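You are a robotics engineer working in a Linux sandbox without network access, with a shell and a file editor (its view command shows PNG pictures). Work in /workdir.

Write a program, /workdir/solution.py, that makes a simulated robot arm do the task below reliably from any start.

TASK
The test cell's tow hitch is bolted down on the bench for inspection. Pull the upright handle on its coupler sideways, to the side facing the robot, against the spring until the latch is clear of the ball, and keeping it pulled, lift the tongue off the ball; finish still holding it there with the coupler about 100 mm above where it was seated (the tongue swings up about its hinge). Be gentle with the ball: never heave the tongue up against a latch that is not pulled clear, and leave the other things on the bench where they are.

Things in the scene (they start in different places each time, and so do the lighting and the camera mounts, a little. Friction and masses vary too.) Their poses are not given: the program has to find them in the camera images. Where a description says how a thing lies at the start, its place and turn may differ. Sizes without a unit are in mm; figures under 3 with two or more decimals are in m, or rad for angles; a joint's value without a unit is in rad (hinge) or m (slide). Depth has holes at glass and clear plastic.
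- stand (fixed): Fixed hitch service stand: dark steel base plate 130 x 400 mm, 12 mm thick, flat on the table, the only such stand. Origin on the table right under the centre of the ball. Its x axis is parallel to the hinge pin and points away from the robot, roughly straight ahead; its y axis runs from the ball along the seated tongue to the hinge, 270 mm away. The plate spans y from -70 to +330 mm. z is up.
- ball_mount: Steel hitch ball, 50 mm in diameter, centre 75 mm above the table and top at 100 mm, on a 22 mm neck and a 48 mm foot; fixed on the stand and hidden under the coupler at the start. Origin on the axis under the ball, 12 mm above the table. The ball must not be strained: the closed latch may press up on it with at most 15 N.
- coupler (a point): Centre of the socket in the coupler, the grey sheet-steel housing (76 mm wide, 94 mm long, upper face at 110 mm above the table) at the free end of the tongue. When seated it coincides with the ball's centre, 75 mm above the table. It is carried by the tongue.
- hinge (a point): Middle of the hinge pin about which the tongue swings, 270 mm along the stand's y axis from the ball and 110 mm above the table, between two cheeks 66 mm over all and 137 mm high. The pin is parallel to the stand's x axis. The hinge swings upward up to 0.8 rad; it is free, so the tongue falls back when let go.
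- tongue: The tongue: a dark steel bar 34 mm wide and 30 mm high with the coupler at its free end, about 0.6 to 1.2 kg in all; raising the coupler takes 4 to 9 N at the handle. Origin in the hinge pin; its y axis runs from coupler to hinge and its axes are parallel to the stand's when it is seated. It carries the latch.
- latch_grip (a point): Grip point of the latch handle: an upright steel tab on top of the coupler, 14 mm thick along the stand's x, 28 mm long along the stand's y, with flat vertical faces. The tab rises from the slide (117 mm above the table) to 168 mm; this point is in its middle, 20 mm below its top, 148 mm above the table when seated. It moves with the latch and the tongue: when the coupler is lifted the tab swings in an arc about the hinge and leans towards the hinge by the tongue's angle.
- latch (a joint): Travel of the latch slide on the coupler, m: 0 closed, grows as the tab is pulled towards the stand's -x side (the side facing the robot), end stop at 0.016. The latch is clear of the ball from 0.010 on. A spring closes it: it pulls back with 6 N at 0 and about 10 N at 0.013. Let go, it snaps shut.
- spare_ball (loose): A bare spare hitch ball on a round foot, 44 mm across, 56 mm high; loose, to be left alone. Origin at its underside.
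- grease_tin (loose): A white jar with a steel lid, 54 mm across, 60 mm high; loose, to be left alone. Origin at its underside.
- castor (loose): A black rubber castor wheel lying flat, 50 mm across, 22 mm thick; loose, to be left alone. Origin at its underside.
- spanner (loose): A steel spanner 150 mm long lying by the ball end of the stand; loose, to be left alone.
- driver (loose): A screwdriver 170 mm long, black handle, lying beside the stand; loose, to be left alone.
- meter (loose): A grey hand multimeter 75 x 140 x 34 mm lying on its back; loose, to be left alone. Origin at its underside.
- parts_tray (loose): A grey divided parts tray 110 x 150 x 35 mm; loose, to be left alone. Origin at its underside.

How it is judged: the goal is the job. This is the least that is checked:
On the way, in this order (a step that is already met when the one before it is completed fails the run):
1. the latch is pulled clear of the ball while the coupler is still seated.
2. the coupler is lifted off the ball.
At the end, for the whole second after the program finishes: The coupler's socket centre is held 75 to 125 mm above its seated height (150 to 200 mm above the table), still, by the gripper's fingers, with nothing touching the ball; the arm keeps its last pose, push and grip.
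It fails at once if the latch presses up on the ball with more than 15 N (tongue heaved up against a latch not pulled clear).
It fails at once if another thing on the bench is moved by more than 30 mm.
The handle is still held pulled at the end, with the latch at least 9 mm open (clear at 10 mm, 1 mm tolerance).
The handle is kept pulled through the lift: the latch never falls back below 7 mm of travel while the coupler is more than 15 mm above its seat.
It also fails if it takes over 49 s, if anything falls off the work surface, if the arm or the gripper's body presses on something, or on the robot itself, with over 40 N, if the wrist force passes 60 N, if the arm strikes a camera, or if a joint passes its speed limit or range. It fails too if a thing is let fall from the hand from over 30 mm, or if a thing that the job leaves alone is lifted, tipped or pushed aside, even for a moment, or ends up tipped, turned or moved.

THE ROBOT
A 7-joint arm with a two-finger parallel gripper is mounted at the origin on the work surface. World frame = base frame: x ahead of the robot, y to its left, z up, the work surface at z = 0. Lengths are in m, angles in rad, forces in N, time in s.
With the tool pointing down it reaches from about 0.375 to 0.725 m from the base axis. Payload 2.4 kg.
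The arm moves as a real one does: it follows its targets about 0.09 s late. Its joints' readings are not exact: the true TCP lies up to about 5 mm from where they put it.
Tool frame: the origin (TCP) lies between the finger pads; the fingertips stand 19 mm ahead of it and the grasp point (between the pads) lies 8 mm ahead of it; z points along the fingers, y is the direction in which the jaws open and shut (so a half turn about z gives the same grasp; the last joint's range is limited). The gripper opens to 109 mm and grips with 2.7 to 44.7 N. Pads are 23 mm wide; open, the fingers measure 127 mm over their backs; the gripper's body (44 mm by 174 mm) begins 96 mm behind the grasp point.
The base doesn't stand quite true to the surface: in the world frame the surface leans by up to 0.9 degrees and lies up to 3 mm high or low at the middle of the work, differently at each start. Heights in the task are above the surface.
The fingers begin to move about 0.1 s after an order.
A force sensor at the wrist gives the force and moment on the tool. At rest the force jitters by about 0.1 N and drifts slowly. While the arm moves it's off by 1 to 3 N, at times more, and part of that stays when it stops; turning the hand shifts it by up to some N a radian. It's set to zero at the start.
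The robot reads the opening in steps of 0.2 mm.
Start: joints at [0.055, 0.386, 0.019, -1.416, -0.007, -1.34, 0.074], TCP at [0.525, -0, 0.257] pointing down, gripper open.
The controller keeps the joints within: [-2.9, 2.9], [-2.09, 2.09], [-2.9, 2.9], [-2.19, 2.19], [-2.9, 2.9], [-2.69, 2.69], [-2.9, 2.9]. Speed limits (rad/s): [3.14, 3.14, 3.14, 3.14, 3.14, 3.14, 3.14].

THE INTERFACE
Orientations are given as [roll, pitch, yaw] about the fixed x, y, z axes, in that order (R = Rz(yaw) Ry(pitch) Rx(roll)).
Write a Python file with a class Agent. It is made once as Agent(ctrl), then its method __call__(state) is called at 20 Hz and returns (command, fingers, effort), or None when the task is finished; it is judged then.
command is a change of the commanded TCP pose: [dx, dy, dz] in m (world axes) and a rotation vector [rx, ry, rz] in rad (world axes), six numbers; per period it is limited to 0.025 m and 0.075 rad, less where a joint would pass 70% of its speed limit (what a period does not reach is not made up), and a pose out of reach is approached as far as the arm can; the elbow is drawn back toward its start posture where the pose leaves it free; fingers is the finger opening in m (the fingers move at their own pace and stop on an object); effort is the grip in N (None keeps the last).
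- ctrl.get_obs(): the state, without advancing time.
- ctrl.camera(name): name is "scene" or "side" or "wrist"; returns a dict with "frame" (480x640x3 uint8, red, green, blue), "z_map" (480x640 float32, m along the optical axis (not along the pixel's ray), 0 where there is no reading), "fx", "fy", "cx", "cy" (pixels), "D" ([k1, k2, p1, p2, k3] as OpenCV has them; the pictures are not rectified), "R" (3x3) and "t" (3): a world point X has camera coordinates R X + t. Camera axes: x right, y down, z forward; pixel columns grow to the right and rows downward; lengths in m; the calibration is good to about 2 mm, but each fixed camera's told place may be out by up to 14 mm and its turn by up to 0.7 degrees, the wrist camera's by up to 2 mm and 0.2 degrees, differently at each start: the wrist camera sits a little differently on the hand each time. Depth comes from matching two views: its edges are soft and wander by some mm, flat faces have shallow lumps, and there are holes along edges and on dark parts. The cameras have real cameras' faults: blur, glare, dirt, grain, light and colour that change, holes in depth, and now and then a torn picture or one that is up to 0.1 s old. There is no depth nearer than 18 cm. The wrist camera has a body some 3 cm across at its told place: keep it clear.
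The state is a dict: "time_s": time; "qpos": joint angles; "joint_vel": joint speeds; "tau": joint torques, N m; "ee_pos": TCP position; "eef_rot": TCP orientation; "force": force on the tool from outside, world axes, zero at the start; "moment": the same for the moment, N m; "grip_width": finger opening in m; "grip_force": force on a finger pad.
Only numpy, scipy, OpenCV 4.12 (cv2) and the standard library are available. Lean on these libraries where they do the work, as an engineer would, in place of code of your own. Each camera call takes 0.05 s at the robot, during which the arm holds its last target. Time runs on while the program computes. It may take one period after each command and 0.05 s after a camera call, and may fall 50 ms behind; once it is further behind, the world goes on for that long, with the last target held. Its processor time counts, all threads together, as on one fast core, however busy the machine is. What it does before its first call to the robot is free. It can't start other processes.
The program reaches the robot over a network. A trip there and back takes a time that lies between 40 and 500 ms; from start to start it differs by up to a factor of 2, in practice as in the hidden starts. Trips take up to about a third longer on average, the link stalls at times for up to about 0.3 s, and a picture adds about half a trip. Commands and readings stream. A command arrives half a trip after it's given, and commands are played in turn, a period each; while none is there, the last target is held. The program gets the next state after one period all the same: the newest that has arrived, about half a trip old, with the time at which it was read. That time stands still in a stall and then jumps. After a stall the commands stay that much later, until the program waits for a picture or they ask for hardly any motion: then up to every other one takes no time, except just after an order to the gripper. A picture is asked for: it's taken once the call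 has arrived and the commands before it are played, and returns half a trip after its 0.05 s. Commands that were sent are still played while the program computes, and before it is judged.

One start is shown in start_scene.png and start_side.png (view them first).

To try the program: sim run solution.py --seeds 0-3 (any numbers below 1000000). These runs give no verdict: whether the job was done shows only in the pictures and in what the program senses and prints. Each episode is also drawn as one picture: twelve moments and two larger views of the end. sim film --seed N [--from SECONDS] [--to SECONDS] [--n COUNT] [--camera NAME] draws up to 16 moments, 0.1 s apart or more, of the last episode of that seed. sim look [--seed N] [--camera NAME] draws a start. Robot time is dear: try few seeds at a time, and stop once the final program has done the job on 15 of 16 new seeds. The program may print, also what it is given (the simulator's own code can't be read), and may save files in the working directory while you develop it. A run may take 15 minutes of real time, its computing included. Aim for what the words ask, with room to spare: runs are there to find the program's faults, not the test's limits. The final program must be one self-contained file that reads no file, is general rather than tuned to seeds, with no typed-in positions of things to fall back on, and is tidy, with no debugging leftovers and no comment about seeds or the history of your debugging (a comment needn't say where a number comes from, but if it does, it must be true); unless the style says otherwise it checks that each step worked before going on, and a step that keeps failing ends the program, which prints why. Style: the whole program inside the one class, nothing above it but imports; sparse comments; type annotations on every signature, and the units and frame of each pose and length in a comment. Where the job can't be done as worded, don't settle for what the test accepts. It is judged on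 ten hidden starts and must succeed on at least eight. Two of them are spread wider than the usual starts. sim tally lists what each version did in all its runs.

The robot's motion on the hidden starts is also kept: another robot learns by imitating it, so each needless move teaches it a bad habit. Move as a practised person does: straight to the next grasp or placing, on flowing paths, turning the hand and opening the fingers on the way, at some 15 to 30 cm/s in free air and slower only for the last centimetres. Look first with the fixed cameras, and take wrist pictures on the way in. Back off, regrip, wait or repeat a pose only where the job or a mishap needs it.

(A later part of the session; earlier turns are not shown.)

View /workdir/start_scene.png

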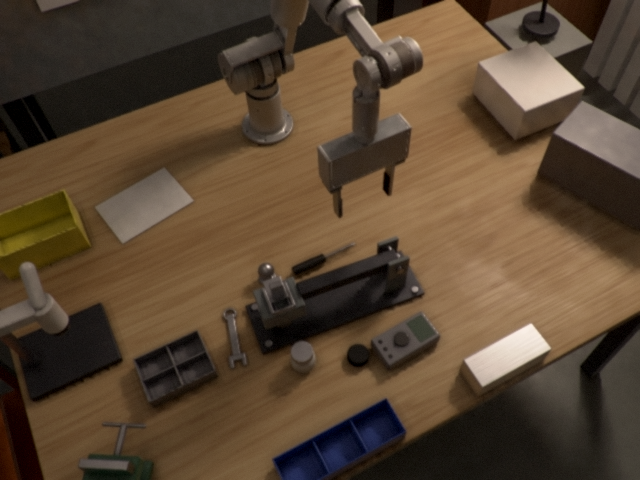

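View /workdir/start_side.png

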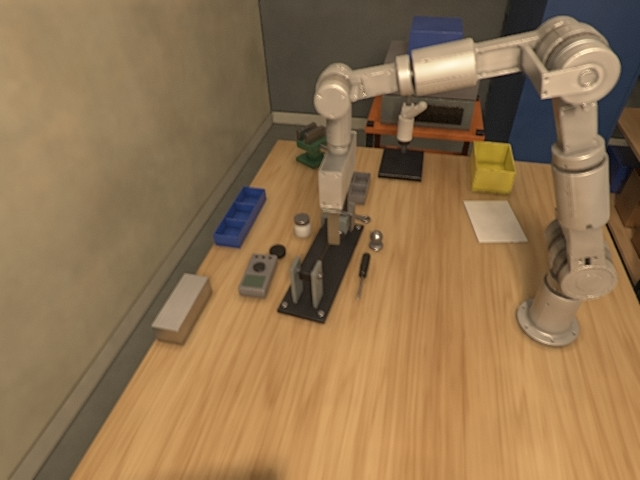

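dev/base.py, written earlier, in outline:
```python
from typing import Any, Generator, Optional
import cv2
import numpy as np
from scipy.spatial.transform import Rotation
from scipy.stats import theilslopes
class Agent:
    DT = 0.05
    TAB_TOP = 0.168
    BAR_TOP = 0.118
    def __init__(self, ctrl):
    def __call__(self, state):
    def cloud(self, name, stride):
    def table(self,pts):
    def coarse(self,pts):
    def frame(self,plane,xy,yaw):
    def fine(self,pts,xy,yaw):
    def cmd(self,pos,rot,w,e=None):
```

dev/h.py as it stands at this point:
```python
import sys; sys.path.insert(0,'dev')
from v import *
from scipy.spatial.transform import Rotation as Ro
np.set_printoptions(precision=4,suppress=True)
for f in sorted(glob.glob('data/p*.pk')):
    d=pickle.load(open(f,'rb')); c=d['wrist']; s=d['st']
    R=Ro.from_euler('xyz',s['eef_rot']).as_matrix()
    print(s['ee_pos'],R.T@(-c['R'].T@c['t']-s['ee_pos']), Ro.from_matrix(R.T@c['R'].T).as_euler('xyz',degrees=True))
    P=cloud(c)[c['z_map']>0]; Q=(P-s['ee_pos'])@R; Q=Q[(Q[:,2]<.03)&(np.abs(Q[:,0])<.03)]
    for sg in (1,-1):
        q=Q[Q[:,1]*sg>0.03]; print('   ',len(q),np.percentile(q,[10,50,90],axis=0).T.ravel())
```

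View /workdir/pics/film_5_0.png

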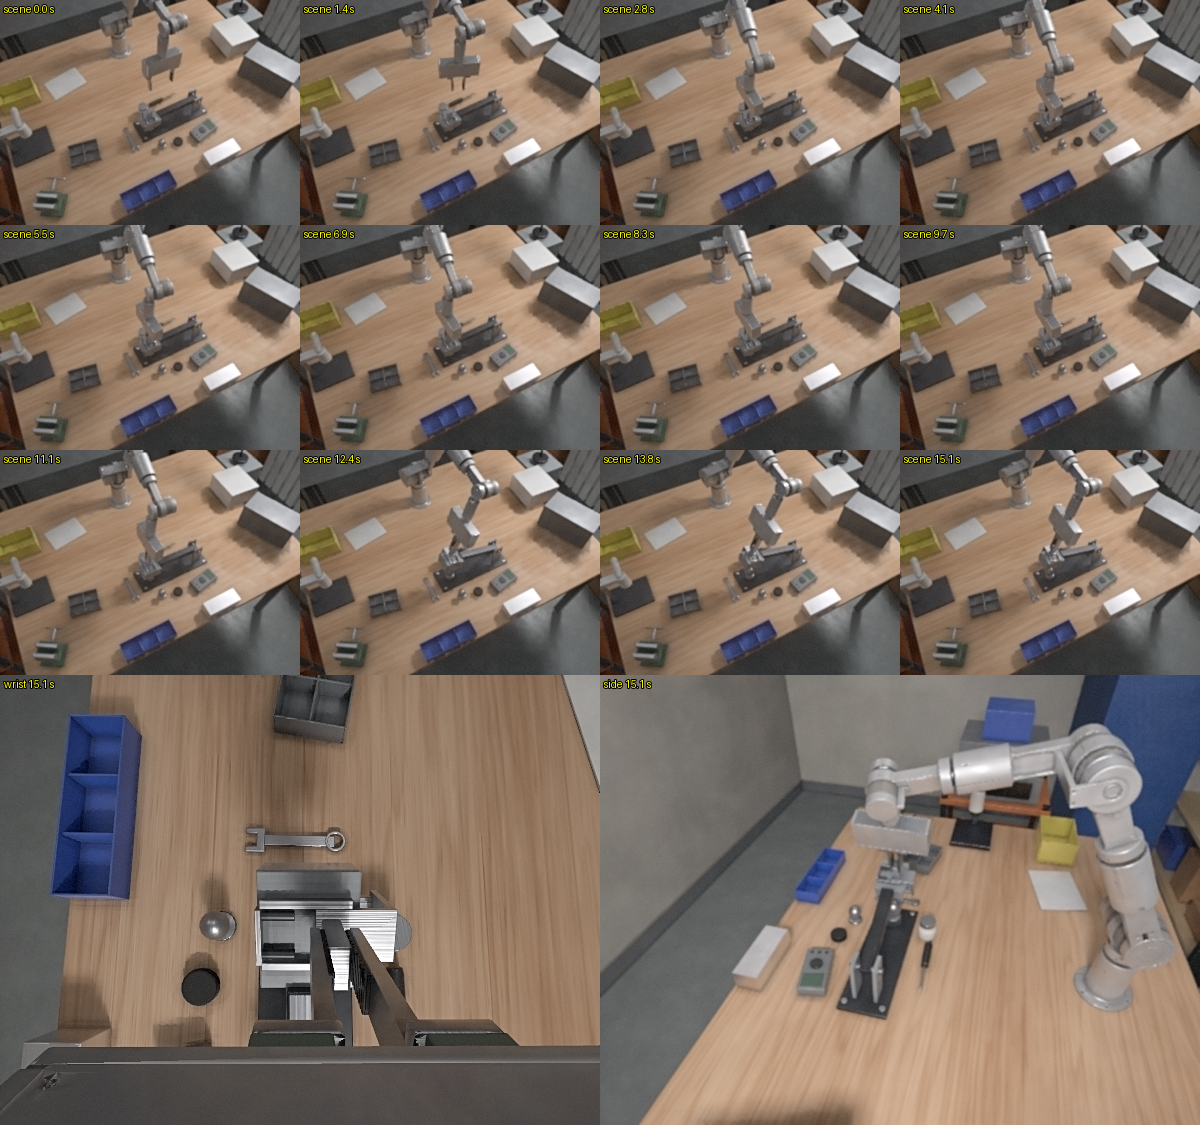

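```bash
cd /workdir; cat > solution.py <<'E'
from typing import Any, Callable, Generator, Iterator, Optional

import cv2
import numpy as np
from scipy.optimize import least_squares
from scipy.spatial.transform import Rotation


class Agent:
    """Pulls the hitch's latch handle and swings the tongue up off the ball.

    Units are m, rad, N and s. "World" is the robot's base frame. "Stand" has its origin on the
    table under the ball, x along the hinge pin, y towards the hinge and z up.
    """

    Command = tuple[np.ndarray, float, float]

    DT = 0.05
    START = np.array([0.525, 0.0, 0.257])  # m, world: the controller's first TCP target
    SEARCH = np.array([[0.2, -0.5], [0.9, 0.5]])  # m, world: xy corners of the area searched

    # Upward faces of the seated hitch; m, stand: height, centre x, centre y, half x, half y.
    FACES = {
        "tab": (0.168, 0.0, 0.0, 0.007, 0.014),
        "housing": (0.110, 0.0, 0.0, 0.038, 0.047),
        "bar": (0.118, 0.0, 0.161, 0.017, 0.118),
        "near cheek": (0.137, -0.028, 0.270, 0.005, 0.025),
        "far cheek": (0.137, 0.028, 0.270, 0.005, 0.025),
        "plate": (0.012, 0.0, 0.130, 0.065, 0.200),
    }
    HINGE = np.array([0.0, 0.270, 0.110])  # m, stand
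    SOCKET = np.array([0.0, 0.0, 0.075])  # m, stand: coupler centre when seated
    GRASP = np.array([0.001, 0.0, 0.154])  # m, stand: TCP on the tab, erring to the shut side

    TAB_WIDTH = 0.014  # m, between the jaws
    OPENING = 0.050  # m, between the jaws on the way in
    EFFORT = 42.0  # N
    PULL = 0.019  # m, along stand -x: the latch's travel and a light lean on its end stop
    BEAR_DOWN = 0.0015  # m, along stand -z: keeps the coupler seated during the pull
    SWING = 0.376  # rad about the hinge: raises the coupler by 0.1 m
    SPEED = 0.28  # m/s, peak in free air
    TURN_RATE = 1.4  # rad/s, peak
    TRIES = 3

    def __init__(self, ctrl: Any) -> None:
        self.ctrl = ctrl
        self.state: dict[str, Any] = {}
        self.pos = self.START.copy()  # m, world: commanded TCP position
        self.rot = Rotation.from_euler("x", np.pi)  # world: commanded TCP orientation
        self.fingers = 0.109  # m, commanded opening
        self.origin = np.zeros(3)  # m, world: the stand's origin
        self.axes = Rotation.identity()  # stand to world
        self.tare = np.zeros(3)  # N, world: wrist force with nothing touched
        self.shut_x = 0.0  # m, stand: TCP x with the tab gripped but not yet pulled
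        self.steps = self.run()

    def __call__(self, state: dict[str, Any]) -> Optional[Command]:
        self.state = state
        try:
            return next(self.steps, None)
        except RuntimeError as error:
            print(f"Stopped: {error}")
            return None

    # The job

    def run(self) -> Iterator[Command]:
        for _ in range(self.TRIES):
            yield from self.locate()
            fault = yield from self.grasp()
            fault = fault or (yield from self.pull())
            fault = fault or (yield from self.lift())
            if not fault:
                print(f"Done: latch pulled {self.travel() * 1e3:.1f} mm, "
                      f"coupler raised {self.rise() * 1e3:.0f} mm")
                return
            print(f"Letting go: {fault}")
            yield from self.withdraw()
        raise RuntimeError(f"{fault} ({self.TRIES} tries)")

    def locate(self) -> Iterator[Command]:
        """Finds the stand with a fixed camera, then places it exactly with the wrist camera."""
        if not any(self.find_stand(self.cloud(name, 1)) for name in ("scene", "side", "scene")):
            raise RuntimeError("the fixed cameras do not show the hitch")
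        if self.refine_stand(self.cloud("wrist", 2)):
            return
        for along in (0.07, 0.03, 0.10):  # m, stand y of the spot to look down on
            camera = self.rot.apply([0.07, -0.02, 0.0])  # m, world: camera's side offset from TCP
            yield from self.glide(self.to_world([0.0, along, 0.255]) - camera)
            if self.refine_stand(self.cloud("wrist", 2)):
                return
        raise RuntimeError("the wrist camera gives no clear view of the handle")

    def grasp(self) -> Generator[Command, None, str]:
        """Sweeps over and down onto the tab, turning on the way, and grips its flat faces."""
        start, start_rot = self.to_stand(self.pos), self.rot
        turns = [self.axes * Rotation.from_euler("xz", [np.pi, side * np.pi / 2])
                 * start_rot.inv() for side in (1, -1)]
        turn = min(turns, key=Rotation.magnitude)
        way = self.GRASP - start  # m, stand
        duration = max(1.3, 1.5 * np.linalg.norm(way[:2]) / self.SPEED / 0.72,
                       1.5 * turn.magnitude() / self.TURN_RATE / 0.85)
        self.fingers = self.OPENING
        for s in self.ticks(duration):
            # The hand is over the tab before the fingertips pass its top.
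            share = self.ease(np.array([s / 0.72, s / 0.72, (s - 0.2) / 0.8]))
            yield self.command(self.to_world(start + way * share),
                               turn ** float(self.ease(s / 0.85)) * start_rot)
            if np.linalg.norm(self.state["force"]) > 20.0:
                return "the hand met something on the way in"

        self.fingers = 0.0
        if not (yield from self.wait(self.jaws_stopped)) or not self.holding():
            return f"the jaws stopped at {self.state['grip_width'] * 1e3:.1f} mm, not on the tab"
        tcp = self.to_stand(self.state["ee_pos"])  # m, stand
        if np.linalg.norm(tcp - self.GRASP) > 0.009:
            return "the hand did not reach the tab's grip point"
        self.shut_x = tcp[0]
        return ""

    def pull(self) -> Generator[Command, None, str]:
        """Draws the latch back to its end stop."""
        start = self.to_stand(self.pos)
        way = np.array([self.shut_x - self.PULL - start[0], 0.0, -self.BEAR_DOWN])  # m, stand
        for s in self.ticks(0.6):
            yield self.command(self.to_world(start + way * self.ease(s)), self.rot)
        if not (yield from self.wait(self.latch_clear)):
            return f"the latch is not clear: {self.travel() * 1e3:.1f} mm, {self.load()[0]:.1f} N"
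        return ""

    def lift(self) -> Generator[Command, None, str]:
        """Swings the hand about the hinge with the tab; sets the tongue down again on a fault."""
        seat, seat_rot = self.pos, self.rot
        fault, angle = "", 0.0
        for s in self.ticks(1.4):
            angle = self.SWING * self.ease(s)
            yield self.swing(seat, seat_rot, angle)
            if self.load()[2] < -18.0:
                fault = "the tongue does not come up freely"
            elif not self.holding() or self.travel() < 0.010:
                fault = "the handle did not stay pulled"
            if fault:
                break
        if not fault and not (yield from self.wait(self.raised)):
            fault = f"the tongue is not held up (hand raised for {self.rise() * 1e3:.0f} mm)"
        if fault:
            for s in self.ticks(0.3 + 4.0 * angle):
                yield self.swing(seat, seat_rot, angle * (1.0 - self.ease(s)))
        return fault

    def withdraw(self) -> Iterator[Command]:
        """Eases the latch shut, lets go and rises clear of the tab."""
        if self.holding():
            yield from self.glide(self.to_world(self.GRASP))
        self.fingers = 0.109
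        yield from self.wait(self.jaws_open)
        x, y, _ = self.to_stand(self.pos)
        yield from self.glide(self.to_world([x, y, 0.255]))

    # Checks

    def load(self) -> np.ndarray:
        """Force on the tool; N, stand."""
        return self.axes.inv().apply(self.state["force"] - self.tare)

    def travel(self) -> float:
        """How far the hand has drawn the tab; m, along stand -x."""
        return self.shut_x - self.to_stand(self.state["ee_pos"])[0]

    def rise(self) -> float:
        """Height of the coupler above its seat, going by the hand; m, along stand z."""
        seated, now = self.GRASP - self.HINGE, self.to_stand(self.state["ee_pos"]) - self.HINGE
        angle = np.arctan2(now[2], -now[1]) - np.arctan2(seated[2], -seated[1])
        arm = self.SOCKET - self.HINGE
        return Rotation.from_euler("x", -angle).apply(arm)[2] - arm[2]

    def jaws_open(self) -> bool:
        return self.state["grip_width"] > self.OPENING

    def jaws_stopped(self) -> bool:
        """Also tares the wrist force for as long as the closing jaws are clear of the tab."""
        if self.state["grip_width"] > 0.7 * self.OPENING:
            self.tare = np.array(self.state["force"])
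        return self.state["grip_force"] > 0.8 * self.EFFORT or self.state["grip_width"] < 0.005

    def holding(self) -> bool:
        return (abs(self.state["grip_width"] - self.TAB_WIDTH) < 0.003
                and self.state["grip_force"] > 0.5 * self.EFFORT)

    def latch_clear(self) -> bool:
        # Closing jaws may already have drawn the latch a little, so the stop can come early.
        travel, spring = self.travel(), self.load()[0]
        return self.holding() and (travel > 0.013 and spring > 5.0
                                   or travel > 0.0105 and spring > 15.0)

    def raised(self) -> bool:
        return (self.latch_clear() and abs(self.rise() - 0.1) < 0.012 and self.load()[2] < -1.0
                and self.at_rest())

    def at_rest(self) -> bool:
        return (np.linalg.norm(self.state["ee_pos"] - self.pos) < 0.012
                and np.abs(self.state["joint_vel"]).max() < 0.03)

    # Motion

    def command(self, pos: np.ndarray, rot: Rotation) -> Command:
        """The step that takes the commanded TCP pose to pos (m, world) and rot (world)."""
        step = np.r_[pos - self.pos, (rot * self.rot.inv()).as_rotvec()]
        self.pos, self.rot = pos, rot
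        return step, self.fingers, self.EFFORT

    def swing(self, seat: np.ndarray, seat_rot: Rotation, angle: float) -> Command:
        """Commands the seated TCP pose (m, world) turned up about the hinge by angle (rad)."""
        hinge = self.to_world(self.HINGE)
        turn = Rotation.from_rotvec(self.axes.apply([-angle, 0.0, 0.0]))
        return self.command(hinge + turn.apply(seat - hinge), turn * seat_rot)

    def glide(self, goal: np.ndarray) -> Iterator[Command]:
        """Moves the TCP straight to goal (m, world) and lets it settle."""
        start = self.pos
        for s in self.ticks(max(0.5, 1.5 * np.linalg.norm(goal - start) / self.SPEED)):
            yield self.command(start + (goal - start) * self.ease(s), self.rot)
        if not (yield from self.wait(self.at_rest)):
            # Out of reach: the controller's target stayed where the arm stopped.
            self.pos = np.array(self.state["ee_pos"])
            self.rot = Rotation.from_euler("xyz", self.state["eef_rot"])

    def wait(self, done: Callable[[], bool]) -> Generator[Command, None, bool]:
        """Holds the pose until done, for 2.5 s at most."""
        for _ in self.ticks(2.5):
            if done():
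                return True
            yield self.command(self.pos, self.rot)
        return done()

    def ticks(self, duration: float) -> np.ndarray:
        count = int(np.ceil(duration / self.DT))
        return np.arange(1, count + 1) / count

    @staticmethod
    def ease(s: Any) -> Any:
        """Smooth rise from 0 to 1; its peak slope is 1.5."""
        s = np.clip(s, 0.0, 1.0)
        return s * s * (3.0 - 2.0 * s)

    # Perception

    def to_world(self, points: Any) -> np.ndarray:
        """Points in m, stand, to m, world."""
        return self.origin + self.axes.apply(points)

    def to_stand(self, points: np.ndarray) -> np.ndarray:
        """Points in m, world, to m, stand."""
        return self.axes.inv().apply(points - self.origin)

    def cloud(self, camera: str, stride: int) -> np.ndarray:
        """Takes a picture and returns its points over the search area; m, world."""
        shot = self.ctrl.camera(camera)
        rows, cols = (stride * i for i in np.nonzero(shot["z_map"][::stride, ::stride] > 0))
        if not len(rows):
            return np.empty((0, 3))
        lens = np.array([[shot["fx"], 0, shot["cx"]], [0, shot["fy"], shot["cy"]], [0, 0, 1]])
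        pixels = np.c_[cols, rows].astype(np.float32)[:, None]
        rays = cv2.undistortPoints(pixels, lens, np.asarray(shot["D"]))[:, 0]
        depth = shot["z_map"][rows, cols][:, None]
        points = (np.c_[rays * depth, depth] - shot["t"]) @ shot["R"]
        return points[((points[:, :2] > self.SEARCH[0]) & (points[:, :2] < self.SEARCH[1])).all(1)]

    @staticmethod
    def fit_table(points: np.ndarray) -> Optional[np.ndarray]:
        """The table under points (m, world) as (a, b, c) of z = a x + b y + c; m, world."""
        points = points[np.abs(points[:, 2]) < 0.04]
        if len(points) < 1000:
            return None
        points = points[::1 + len(points) // 6000]
        design = np.c_[points[:, :2], np.ones(len(points))]
        plane = np.array([0.0, 0.0, np.median(points[:, 2])])
        for band in (0.02, 0.01, 0.006, 0.004, 0.003):  # m, off the plane
            near = np.abs(points[:, 2] - design @ plane) < band
            plane = np.linalg.lstsq(design[near], points[near, 2], rcond=None)[0]
        return plane

    def set_stand(self, plane: np.ndarray, xy: np.ndarray, heading: np.ndarray) -> None:
        """Puts the stand on the table plane at xy (m, world), its y axis along heading (world)."""
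        self.origin = np.r_[xy, plane[:2] @ xy + plane[2]]
        self.axes = Rotation.align_vectors([[-plane[0], -plane[1], 1.0], heading],
                                           [[0, 0, 1], [0, 1, 0]], weights=[np.inf, 1.0])[0]

    @staticmethod
    def outside(xy: np.ndarray, faces: np.ndarray) -> np.ndarray:
        """Signed distance of points xy from the outlines of FACES rows; m, stand."""
        return (np.abs(xy - faces[..., 1:3]) - faces[..., 3:5]).max(-1)

    def find_stand(self, points: np.ndarray) -> bool:
        """Matches the hitch's outline, seen from above, to points (m, world) at its height."""
        plane = self.fit_table(points)
        if plane is None:
            return False
        height = points[:, 2] - points[:, :2] @ plane[:2] - plane[2]
        tall = points[(height > 0.09) & (height < 0.18)]
        cell = 0.005  # m, grid pitch in world x and y
        edges = [np.arange(low, high + cell / 2, cell) for low, high in self.SEARCH.T]
        filled = (np.histogram2d(tall[:, 0], tall[:, 1], edges)[0] > 0).astype(np.float32)

        middle = np.array([0.0, 0.125])  # m, stand: the template's centre
        span = np.arange(-42, 43) * cell
        grid = np.dstack(np.meshgrid(span, span, indexing="ij")) + middle
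        gap = np.min([self.outside(grid, np.array(face))
                      for name, face in self.FACES.items() if name != "plate"], axis=0)
        template = ((2.0 * (gap < 0) - (gap < 0.025)) / (gap < 0).sum()).astype(np.float32)

        matches = []
        for yaw in np.arange(-1.3, 1.31, 0.04):  # rad, world
            turn = cv2.getRotationMatrix2D((42, 42), np.degrees(yaw), 1.0)
            kernel = cv2.warpAffine(template, turn, template.shape)
            scores = cv2.filter2D(filled, -1, kernel, borderType=cv2.BORDER_CONSTANT)
            _, score, _, (col, row) = cv2.minMaxLoc(scores)
            matches.append((score, yaw, row, col))
        score, yaw, row, col = max(matches)
        if score < 0.3:
            return False
        heading = np.array([-np.sin(yaw), np.cos(yaw), 0.0])
        centre = self.SEARCH[0] + (np.array([row, col]) + 0.5) * cell  # m, world
        self.set_stand(plane, centre - middle[1] * heading[:2], heading)
        return True

    def refine_stand(self, points: np.ndarray) -> bool:
        """Fits the upward faces to points (m, world); true if enough of the hitch was seen."""
        plane = self.fit_table(points)
        if plane is None:
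            return False
        rough = self.origin, self.axes
        self.set_stand(plane, self.origin[:2], self.axes.apply([0, 1, 0]))
        faces = np.array(list(self.FACES.values()))
        for gate in (0.04, 0.015, 0.004):  # m, how far outside its face a point may lie
            local = self.to_stand(points)
            level = np.abs(local[:, 2:] - faces[:, 0]) < 0.0025
            local, level = local[level.any(1)], level[level.any(1)]
            gap = np.where(level, self.outside(local[:, None, :2], faces), np.inf)
            near = gap.min(1) < gate
            xy, owner = local[near, :2], gap.argmin(1)[near]
            if len(xy) < 100:
                break
            x, y, yaw = least_squares(self.overhang, np.zeros(3), args=(xy, faces[owner]),
                                      loss="cauchy", f_scale=gate / 3, x_scale=[1, 1, 5],
                                      max_nfev=15).x
            self.set_stand(plane, self.to_world([x, y, 0.0])[:2],
                           self.axes.apply([-np.sin(yaw), np.cos(yaw), 0.0]))
        else:
            cell = 0.004  # m, stand: pitch at which the area seen is counted
            seen = {name: len(np.unique(np.floor(xy[owner == i] / cell), axis=0)) * cell ** 2
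                    / (4 * face[3] * face[4]) for i, (name, face) in enumerate(self.FACES.items())}
            if seen["tab"] > 0.6 and seen["housing"] > 0.2 and seen["bar"] > 0.35:
                return True
        self.origin, self.axes = rough
        return False

    def overhang(self, shift: np.ndarray, xy: np.ndarray, faces: np.ndarray) -> np.ndarray:
        """How far points xy (m, stand) overhang their faces after a shift (x, y in m, yaw)."""
        cos, sin = np.cos(shift[2]), np.sin(shift[2])
        moved = (xy - shift[:2]) @ np.array([[cos, -sin], [sin, cos]])
        return np.maximum(self.outside(moved, faces) + 0.001, 0.0)
E
cat > dev/off.py <<'E'
import sys,pickle,glob,time,re,numpy as np
np.set_printoptions(precision=4,suppress=True)
src=open('solution.py').read().replace("        if score < 0.3","        print('  score %.2f'%score,end='')\n        if score < 0.3").replace('            if seen["tab"]','            print("  ",{k:round(v,2) for k,v in seen.items()})\n            if seen["tab"]')
ns={}; exec(src,ns); A=ns['Agent']
sys.path.insert(0,'dev'); import base
class C:
    def __init__(s,d): s.d=d
    def camera(s,n): return s.d[n]
def yaw(a): return a.axes.as_euler('xyz')[2]
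for f in sorted(glob.glob(sys.argv[1])):
    d=pickle.load(open(f,'rb'))
    if 'shots' in d: d=dict(d['shots'][::-1])
    a=A(C(d)); print(f)
    for n in ('side','scene'):
        if n in d: t=time.process_time(); ok=a.find_stand(a.cloud(n,1)); print(n,ok,a.origin,'%.3f'%yaw(a),'t %.2f'%(time.process_time()-t))
    o,ax=a.origin,a.axes
    t=time.process_time(); ok=a.refine_stand(a.cloud('wrist',2)); print('  wrist',ok,a.origin,'%.4f'%yaw(a),'t %.2f'%(time.process_time()-t))
    b=base.Agent(C(d))
    try: b.fine(b.cloud('wrist',1),a.origin[:2],yaw(a))
    except Exception as e: print(e)
E
python3 dev/off.py 'data/*.pk'; python3 -c "import scipy,sys;print(scipy.__version__,sys.version)"
```

```text
data/p1799217893.14_895.pk
  score 0.46side True [ 0.555  -0.1319 -0.0069] -0.100 t 0.84
  score 0.57scene True [ 0.55   -0.1323 -0.0032] -0.060 t 0.78
   {'tab': 1.14, 'housing': 0.45, 'bar': 1.03, 'near cheek': 1.15, 'far cheek': 1.12, 'plate': 0.42}
  wrist True [ 0.5397 -0.1482 -0.0032] -0.0847 t 0.24
fine [ 0.5401 -0.1472 -0.0033] yaw -0.08279951855090702 n 30 522 size [0.0119 0.0255 0.0038] bar-tab x 0.0003615995169451127
data/p1799217893.28_896.pk
  score 0.64side True [ 0.5449 -0.0755  0.0063] 0.180 t 1.07
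  score 0.58scene True [ 0.5449 -0.0855 -0.0079] 0.180 t 0.77
   {'tab': 1.14, 'housing': 0.5, 'bar': 1.0, 'near cheek': 0.7, 'far cheek': 1.18, 'plate': 0.39}
  wrist True [ 0.5392 -0.0833 -0.0035] 0.1708 t 0.22
fine [ 0.5393 -0.0826 -0.0039] yaw 0.1694957255610155 n 18 531 size [0.0119 0.0243 0.0036] bar-tab x 0.0002527021565594484
data/p1799217893.50_893.pk
  score 0.60side True [ 0.5801 -0.0792 -0.0043] 0.620 t 0.96
  score 0.63scene True [ 0.5851 -0.0792 -0.0084] 0.620 t 0.77
   {'tab': 1.1, 'housing': 0.53, 'bar': 0.65, 'near cheek': 0.0, 'far cheek': 0.0, 'plate': 0.37}
  wrist True [ 0.5769 -0.0825 -0.0016] 0.6092 t 0.22
fine [ 0.5757 -0.0807 -0.0021] yaw 0.6055474258135792 n 7 595 size [0.0117 0.0243 0.0037] bar-tab x 0.0005040584827032753
data/p1799217893.81_892.pk
  score 0.64side True [ 0.6    -0.0825 -0.0135] 0.020 t 0.94
  score 0.60scene True [ 0.595  -0.0925  0.02  ] 0.020 t 0.72
   {'tab': 1.22, 'housing': 0.48, 'bar': 0.99, 'near cheek': 0.96, 'far cheek': 1.31, 'plate': 0.42}
  wrist True [ 0.595  -0.0936 -0.001 ] 0.0063 t 0.24
fine [ 0.5953 -0.093  -0.0006] yaw 0.013078544122304237 n 15 624 size [0.0118 0.0246 0.0037] bar-tab x 0.001071429735907636
data/r1799218115.19.pk
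  score 0.60scene True [ 0.595  -0.0925  0.02  ] 0.020 t 0.99
   {'tab': 1.18, 'housing': 0.48, 'bar': 0.98, 'near cheek': 1.31, 'far cheek': 1.41, 'plate': 0.42}
  wrist True [ 0.5953 -0.0934 -0.001 ] 0.0074 t 0.26
fine [ 0.595  -0.0928 -0.0005] yaw 0.01591351850045256 n 13 562 size [0.0112 0.0256 0.0042] bar-tab x 0.0018709692301521073
1.16.1 3.13.15 (main, Aug  5 2026, 12:25:43) [GCC 15.3.0]
```

```bash
cd /workdir; python3 - <<'E'
s=open('solution.py').read()
s=s.replace('self.cloud(name, 1)','self.cloud(name)').replace('self.cloud("wrist", 2)','self.cloud("wrist")')
s=s.replace('def cloud(self, camera: str, stride: int)','def cloud(self, camera: str)').replace('(stride * i for i in np.nonzero(shot["z_map"][::stride, ::stride] > 0))','(2 * i for i in np.nonzero(shot["z_map"][::2, ::2] > 0))')
s=s.replace('cell = 0.005  #','cell = 0.008  #').replace('np.arange(-42, 43)','np.arange(-26, 27)').replace('(42, 42)','(26, 26)').replace('np.arange(-1.3, 1.31, 0.04)','np.arange(-1.3, 1.31, 0.05)')
s=s.replace('np.abs(points[:, 2]) < 0.04','np.abs(points[:, 2]) < 0.06')
s=s.replace('''        self.ctrl = ctrl
''','''        cv2.setNumThreads(1)
        self.ctrl = ctrl
''')
open('solution.py','w').write(s)
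s=open('dev/off.py').read().replace('a.cloud(n,1)','a.cloud(n)').replace("a.cloud('wrist',2)","a.cloud('wrist')")
open('dev/off.py','w').write(s)
E
OPENBLAS_NUM_THREADS=1 python3 dev/off.py 'data/p*.pk' | grep -v fine
cat > dev/tail.py <<'E'

_A = Agent
class Agent(_A):
    def __init__(s, ctrl):
        class C:
            def camera(_, n):
                c = ctrl.camera(n); s.shots.append((n, c)); return c
        s.shots=[]; s.log=[]; s.real=ctrl; s.tag=''; s.marks=[]
        super().__init__(C())
    def _t(s,n):
        s.tag=n; s.marks.append('%s@%.2f'%(n,s.state['time_s']))
    def grasp(s):
        s._t('grasp'); print('stand',s.origin.round(4),'rpy',s.axes.as_euler('xyz').round(3),'pics',[n for n,_ in s.shots]); return (yield from super().grasp())
    def pull(s):
        s._t('pull'); print('grip tcp',(s.to_stand(s.state['ee_pos'])*1e3).round(1),'F',s.load().round(1),'tare',s.tare.round(1)); return (yield from super().pull())
    def lift(s):
        s._t('lift'); print('pulled %.1f'%(s.travel()*1e3),'F',s.load().round(1)); s.l0=len(s.log); return (yield from super().lift())
    def __call__(s, st):
        out = super().__call__(st)
        s.log.append((s.tag, st, s.pos.copy(), s.rot.as_quat()))
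        if out is None:
            import pickle,time
            s._t('end'); print(s.marks,'F',s.load().round(1),'q',st['qpos'].round(2))
            if hasattr(s,'l0'):
                tr=[s.shut_x-s.to_stand(l[1]['ee_pos'])[0] for l in s.log[s.l0:]]
                F=np.array([s.axes.inv().apply(l[1]['force']-s.tare) for l in s.log[s.l0:]])
                print('lift travel min/max %.1f %.1f'%(min(tr)*1e3,max(tr)*1e3),'Fmin',F.min(0).round(1),'Fmax',F.max(0).round(1))
            end={n:s.real.camera(n) for n in ('wrist','scene','side')}
            pickle.dump(dict(log=s.log,shots=s.shots,end=end,R=s.axes.as_matrix(),o=s.origin,last=s.real.get_obs()),open(f'/workdir/data/s{time.time():.0f}_{s.origin[0]:.4f}.pk','wb'))
        return out
E
cat solution.py dev/tail.py > dev/run.py; sim run dev/run.py --seeds 1-4
```

```text
data/p1799217893.14_895.pk
  score 0.51side True [ 0.5453 -0.1316 -0.0069] -0.150 t 0.13
  score 0.69scene True [ 0.5498 -0.1328 -0.0032] -0.050 t 0.14
   {'tab': 1.14, 'housing': 0.45, 'bar': 1.03, 'near cheek': 1.15, 'far cheek': 1.15, 'plate': 0.42}
  wrist True [ 0.5397 -0.1482 -0.0032] -0.0846 t 0.21
data/p1799217893.28_896.pk
  score 0.63side True [ 0.5347 -0.0756  0.0061] 0.150 t 0.13
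  score 0.65scene True [ 0.5488 -0.0825 -0.0079] 0.200 t 0.12
   {'tab': 1.14, 'housing': 0.5, 'bar': 1.0, 'near cheek': 0.7, 'far cheek': 1.18, 'plate': 0.39}
  wrist True [ 0.5392 -0.0833 -0.0035] 0.1708 t 0.20
data/p1799217893.50_893.pk
  score 0.60side True [ 0.5786 -0.0792 -0.0043] 0.600 t 0.15
  score 0.62scene True [ 0.5916 -0.0835 -0.0084] 0.650 t 0.15
   {'tab': 1.1, 'housing': 0.53, 'bar': 0.65, 'near cheek': 0.0, 'far cheek': 0.0, 'plate': 0.37}
  wrist True [ 0.5773 -0.0831 -0.0016] 0.6093 t 0.24
data/p1799217893.81_892.pk
  score 0.67side True [ 0.596  -0.085  -0.0135] 0.000 t 0.13
  score 0.73scene True [ 0.596  -0.093   0.0201] 0.000 t 0.11
   {'tab': 1.22, 'housing': 0.48, 'bar': 0.98, 'near cheek': 0.96, 'far cheek': 1.31, 'plate': 0.42}
  wrist True [ 0.595  -0.0936 -0.001 ] 0.0063 t 0.20
seed 1: ran (24.07 s)
  peaks (forces smoothed over 0.04 s; joint_speed as a share of its limit): {'wrist_N': 13.23, 'joint_speed': 0.38}
  printed:
    stand [ 0.577  -0.0828 -0.0017] rpy [0.01  0.019 0.61 ] pics ['scene', 'wrist']
    grip tcp [  0.4   1.6 153.2] F [-1.8  3.1  2.5] tare [-0.3  0.2  0.4]
    Letting go: the latch is not clear: 11.0 mm, 9.4 N
    stand [ 0.5789 -0.0811 -0.0015] rpy [0.01  0.018 0.61 ] pics ['scene', 'wrist', 'scene', 'wrist']
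    grip tcp [ -1.9  -0.2 154.5] F [-2.1  4.5  5.3] tare [-0.4  0.3 -0.3]
    Letting go: the latch is not clear: 8.9 mm, 8.9 N
    stand [ 0.5786 -0.0806 -0.0015] rpy [0.01  0.018 0.609] pics ['scene', 'wrist', 'scene', 'wrist', 'scene', 'wrist']
    grip tcp [-2.000e+00 -1.000e-01  1.545e+02] F [-1.9  5.7  7.6] tare [-0.5 -0.   0.1]
    Letting go: the latch is not clear: 9.3 mm, 9.1 N
    Stopped: the latch is not clear: 9.3 mm, 9.1 N (3 tries)
    ['grasp@0.00', 'pull@2.18', 'grasp@7.43', 'pull@9.65', 'grasp@14.82', 'pull@17.03', 'end@22.18'] F [ 0.4  0.3 -0. ] q [-0.11  0.54  0.07 -1.18 -0.04 -1.44  0.91]
seed 2: ran (8.03 s)
  peaks (forces smoothed over 0.04 s; joint_speed as a share of its limit): {'wrist_N': 13.16, 'joint_speed': 0.5}
  printed:
    stand [ 0.5398 -0.1482 -0.0032] rpy [ 0.005  0.006 -0.083] pics ['scene', 'wrist']
    grip tcp [  2.2   0.2 153.8] F [ 4.6 -0.9 -4.5] tare [ 0.4 -0.   0.1]
    pulled 13.0 F [10.  -0.8  1.9]
    Done: latch pulled 15.2 mm, coupler raised 98 mm
    ['grasp@0.00', 'pull@2.93', 'lift@3.94', 'end@5.78'] F [10.4 -2.8 -5.2] q [ 0.07  0.44 -0.02 -1.47 -0.37 -1.3  -1.32]
    lift travel min/max 13.0 15.7 Fmin [ 8.7 -5.9 -8.3] Fmax [10.8 -0.8  1.9]
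seed 3: ran (7.29 s)
  peaks (forces smoothed over 0.04 s; joint_speed as a share of its limit): {'wrist_N': 12.04, 'joint_speed': 0.34}
  printed:
    stand [ 0.5394 -0.0833 -0.0035] rpy [ 0.002 -0.006  0.171] pics ['scene', 'wrist']
    grip tcp [  0.3   0.4 152.9] F [-1.4  0.1  0.1] tare [-0.  -0.3 -0.8]
    pulled 13.2 F [ 9.9 -0.6 -4.7]
    Done: latch pulled 15.1 mm, coupler raised 100 mm
    ['grasp@0.00', 'pull@2.77', 'lift@3.56', 'end@5.19'] F [10.8 -1.2 -4.9] q [ 0.33  0.39 -0.2  -1.58 -0.32 -1.17  1.67]
    lift travel min/max 13.2 15.1 Fmin [ 9.7 -2.9 -5.6] Fmax [11.5  0.8 -3.8]
seed 4: ran (7.68 s)
  peaks (forces smoothed over 0.04 s; joint_speed as a share of its limit): {'wrist_N': 13.54, 'joint_speed': 0.37}
  printed:
    stand [ 0.51   -0.0476 -0.0017] rpy [-0.001  0.019  0.203] pics ['scene', 'wrist']
    grip tcp [3.00e-01 1.00e-01 1.53e+02] F [-1.1 -0.1 -0.9] tare [0.  1.1 0. ]
    pulled 13.1 F [10.5 -2.8 -7.3]
    Done: latch pulled 15.5 mm, coupler raised 99 mm
    ['grasp@0.00', 'pull@2.81', 'lift@3.59', 'end@5.37'] F [11.  -4.  -6.2] q [ 0.41  0.35 -0.19 -1.62 -0.33 -1.21  1.72]
    lift travel min/max 13.1 15.5 Fmin [  9.7  -5.6 -10. ] Fmax [11.8 -0.9 -4.9]
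seed 1 drawn, picture: /workdir/pics/film_9_1.png
seed 2 drawn, picture: /workdir/pics/film_9_2.png
seed 3 drawn, picture: /workdir/pics/film_9_3.png
seed 4 drawn, picture: /workdir/pics/film_9_4.png
4 run
```

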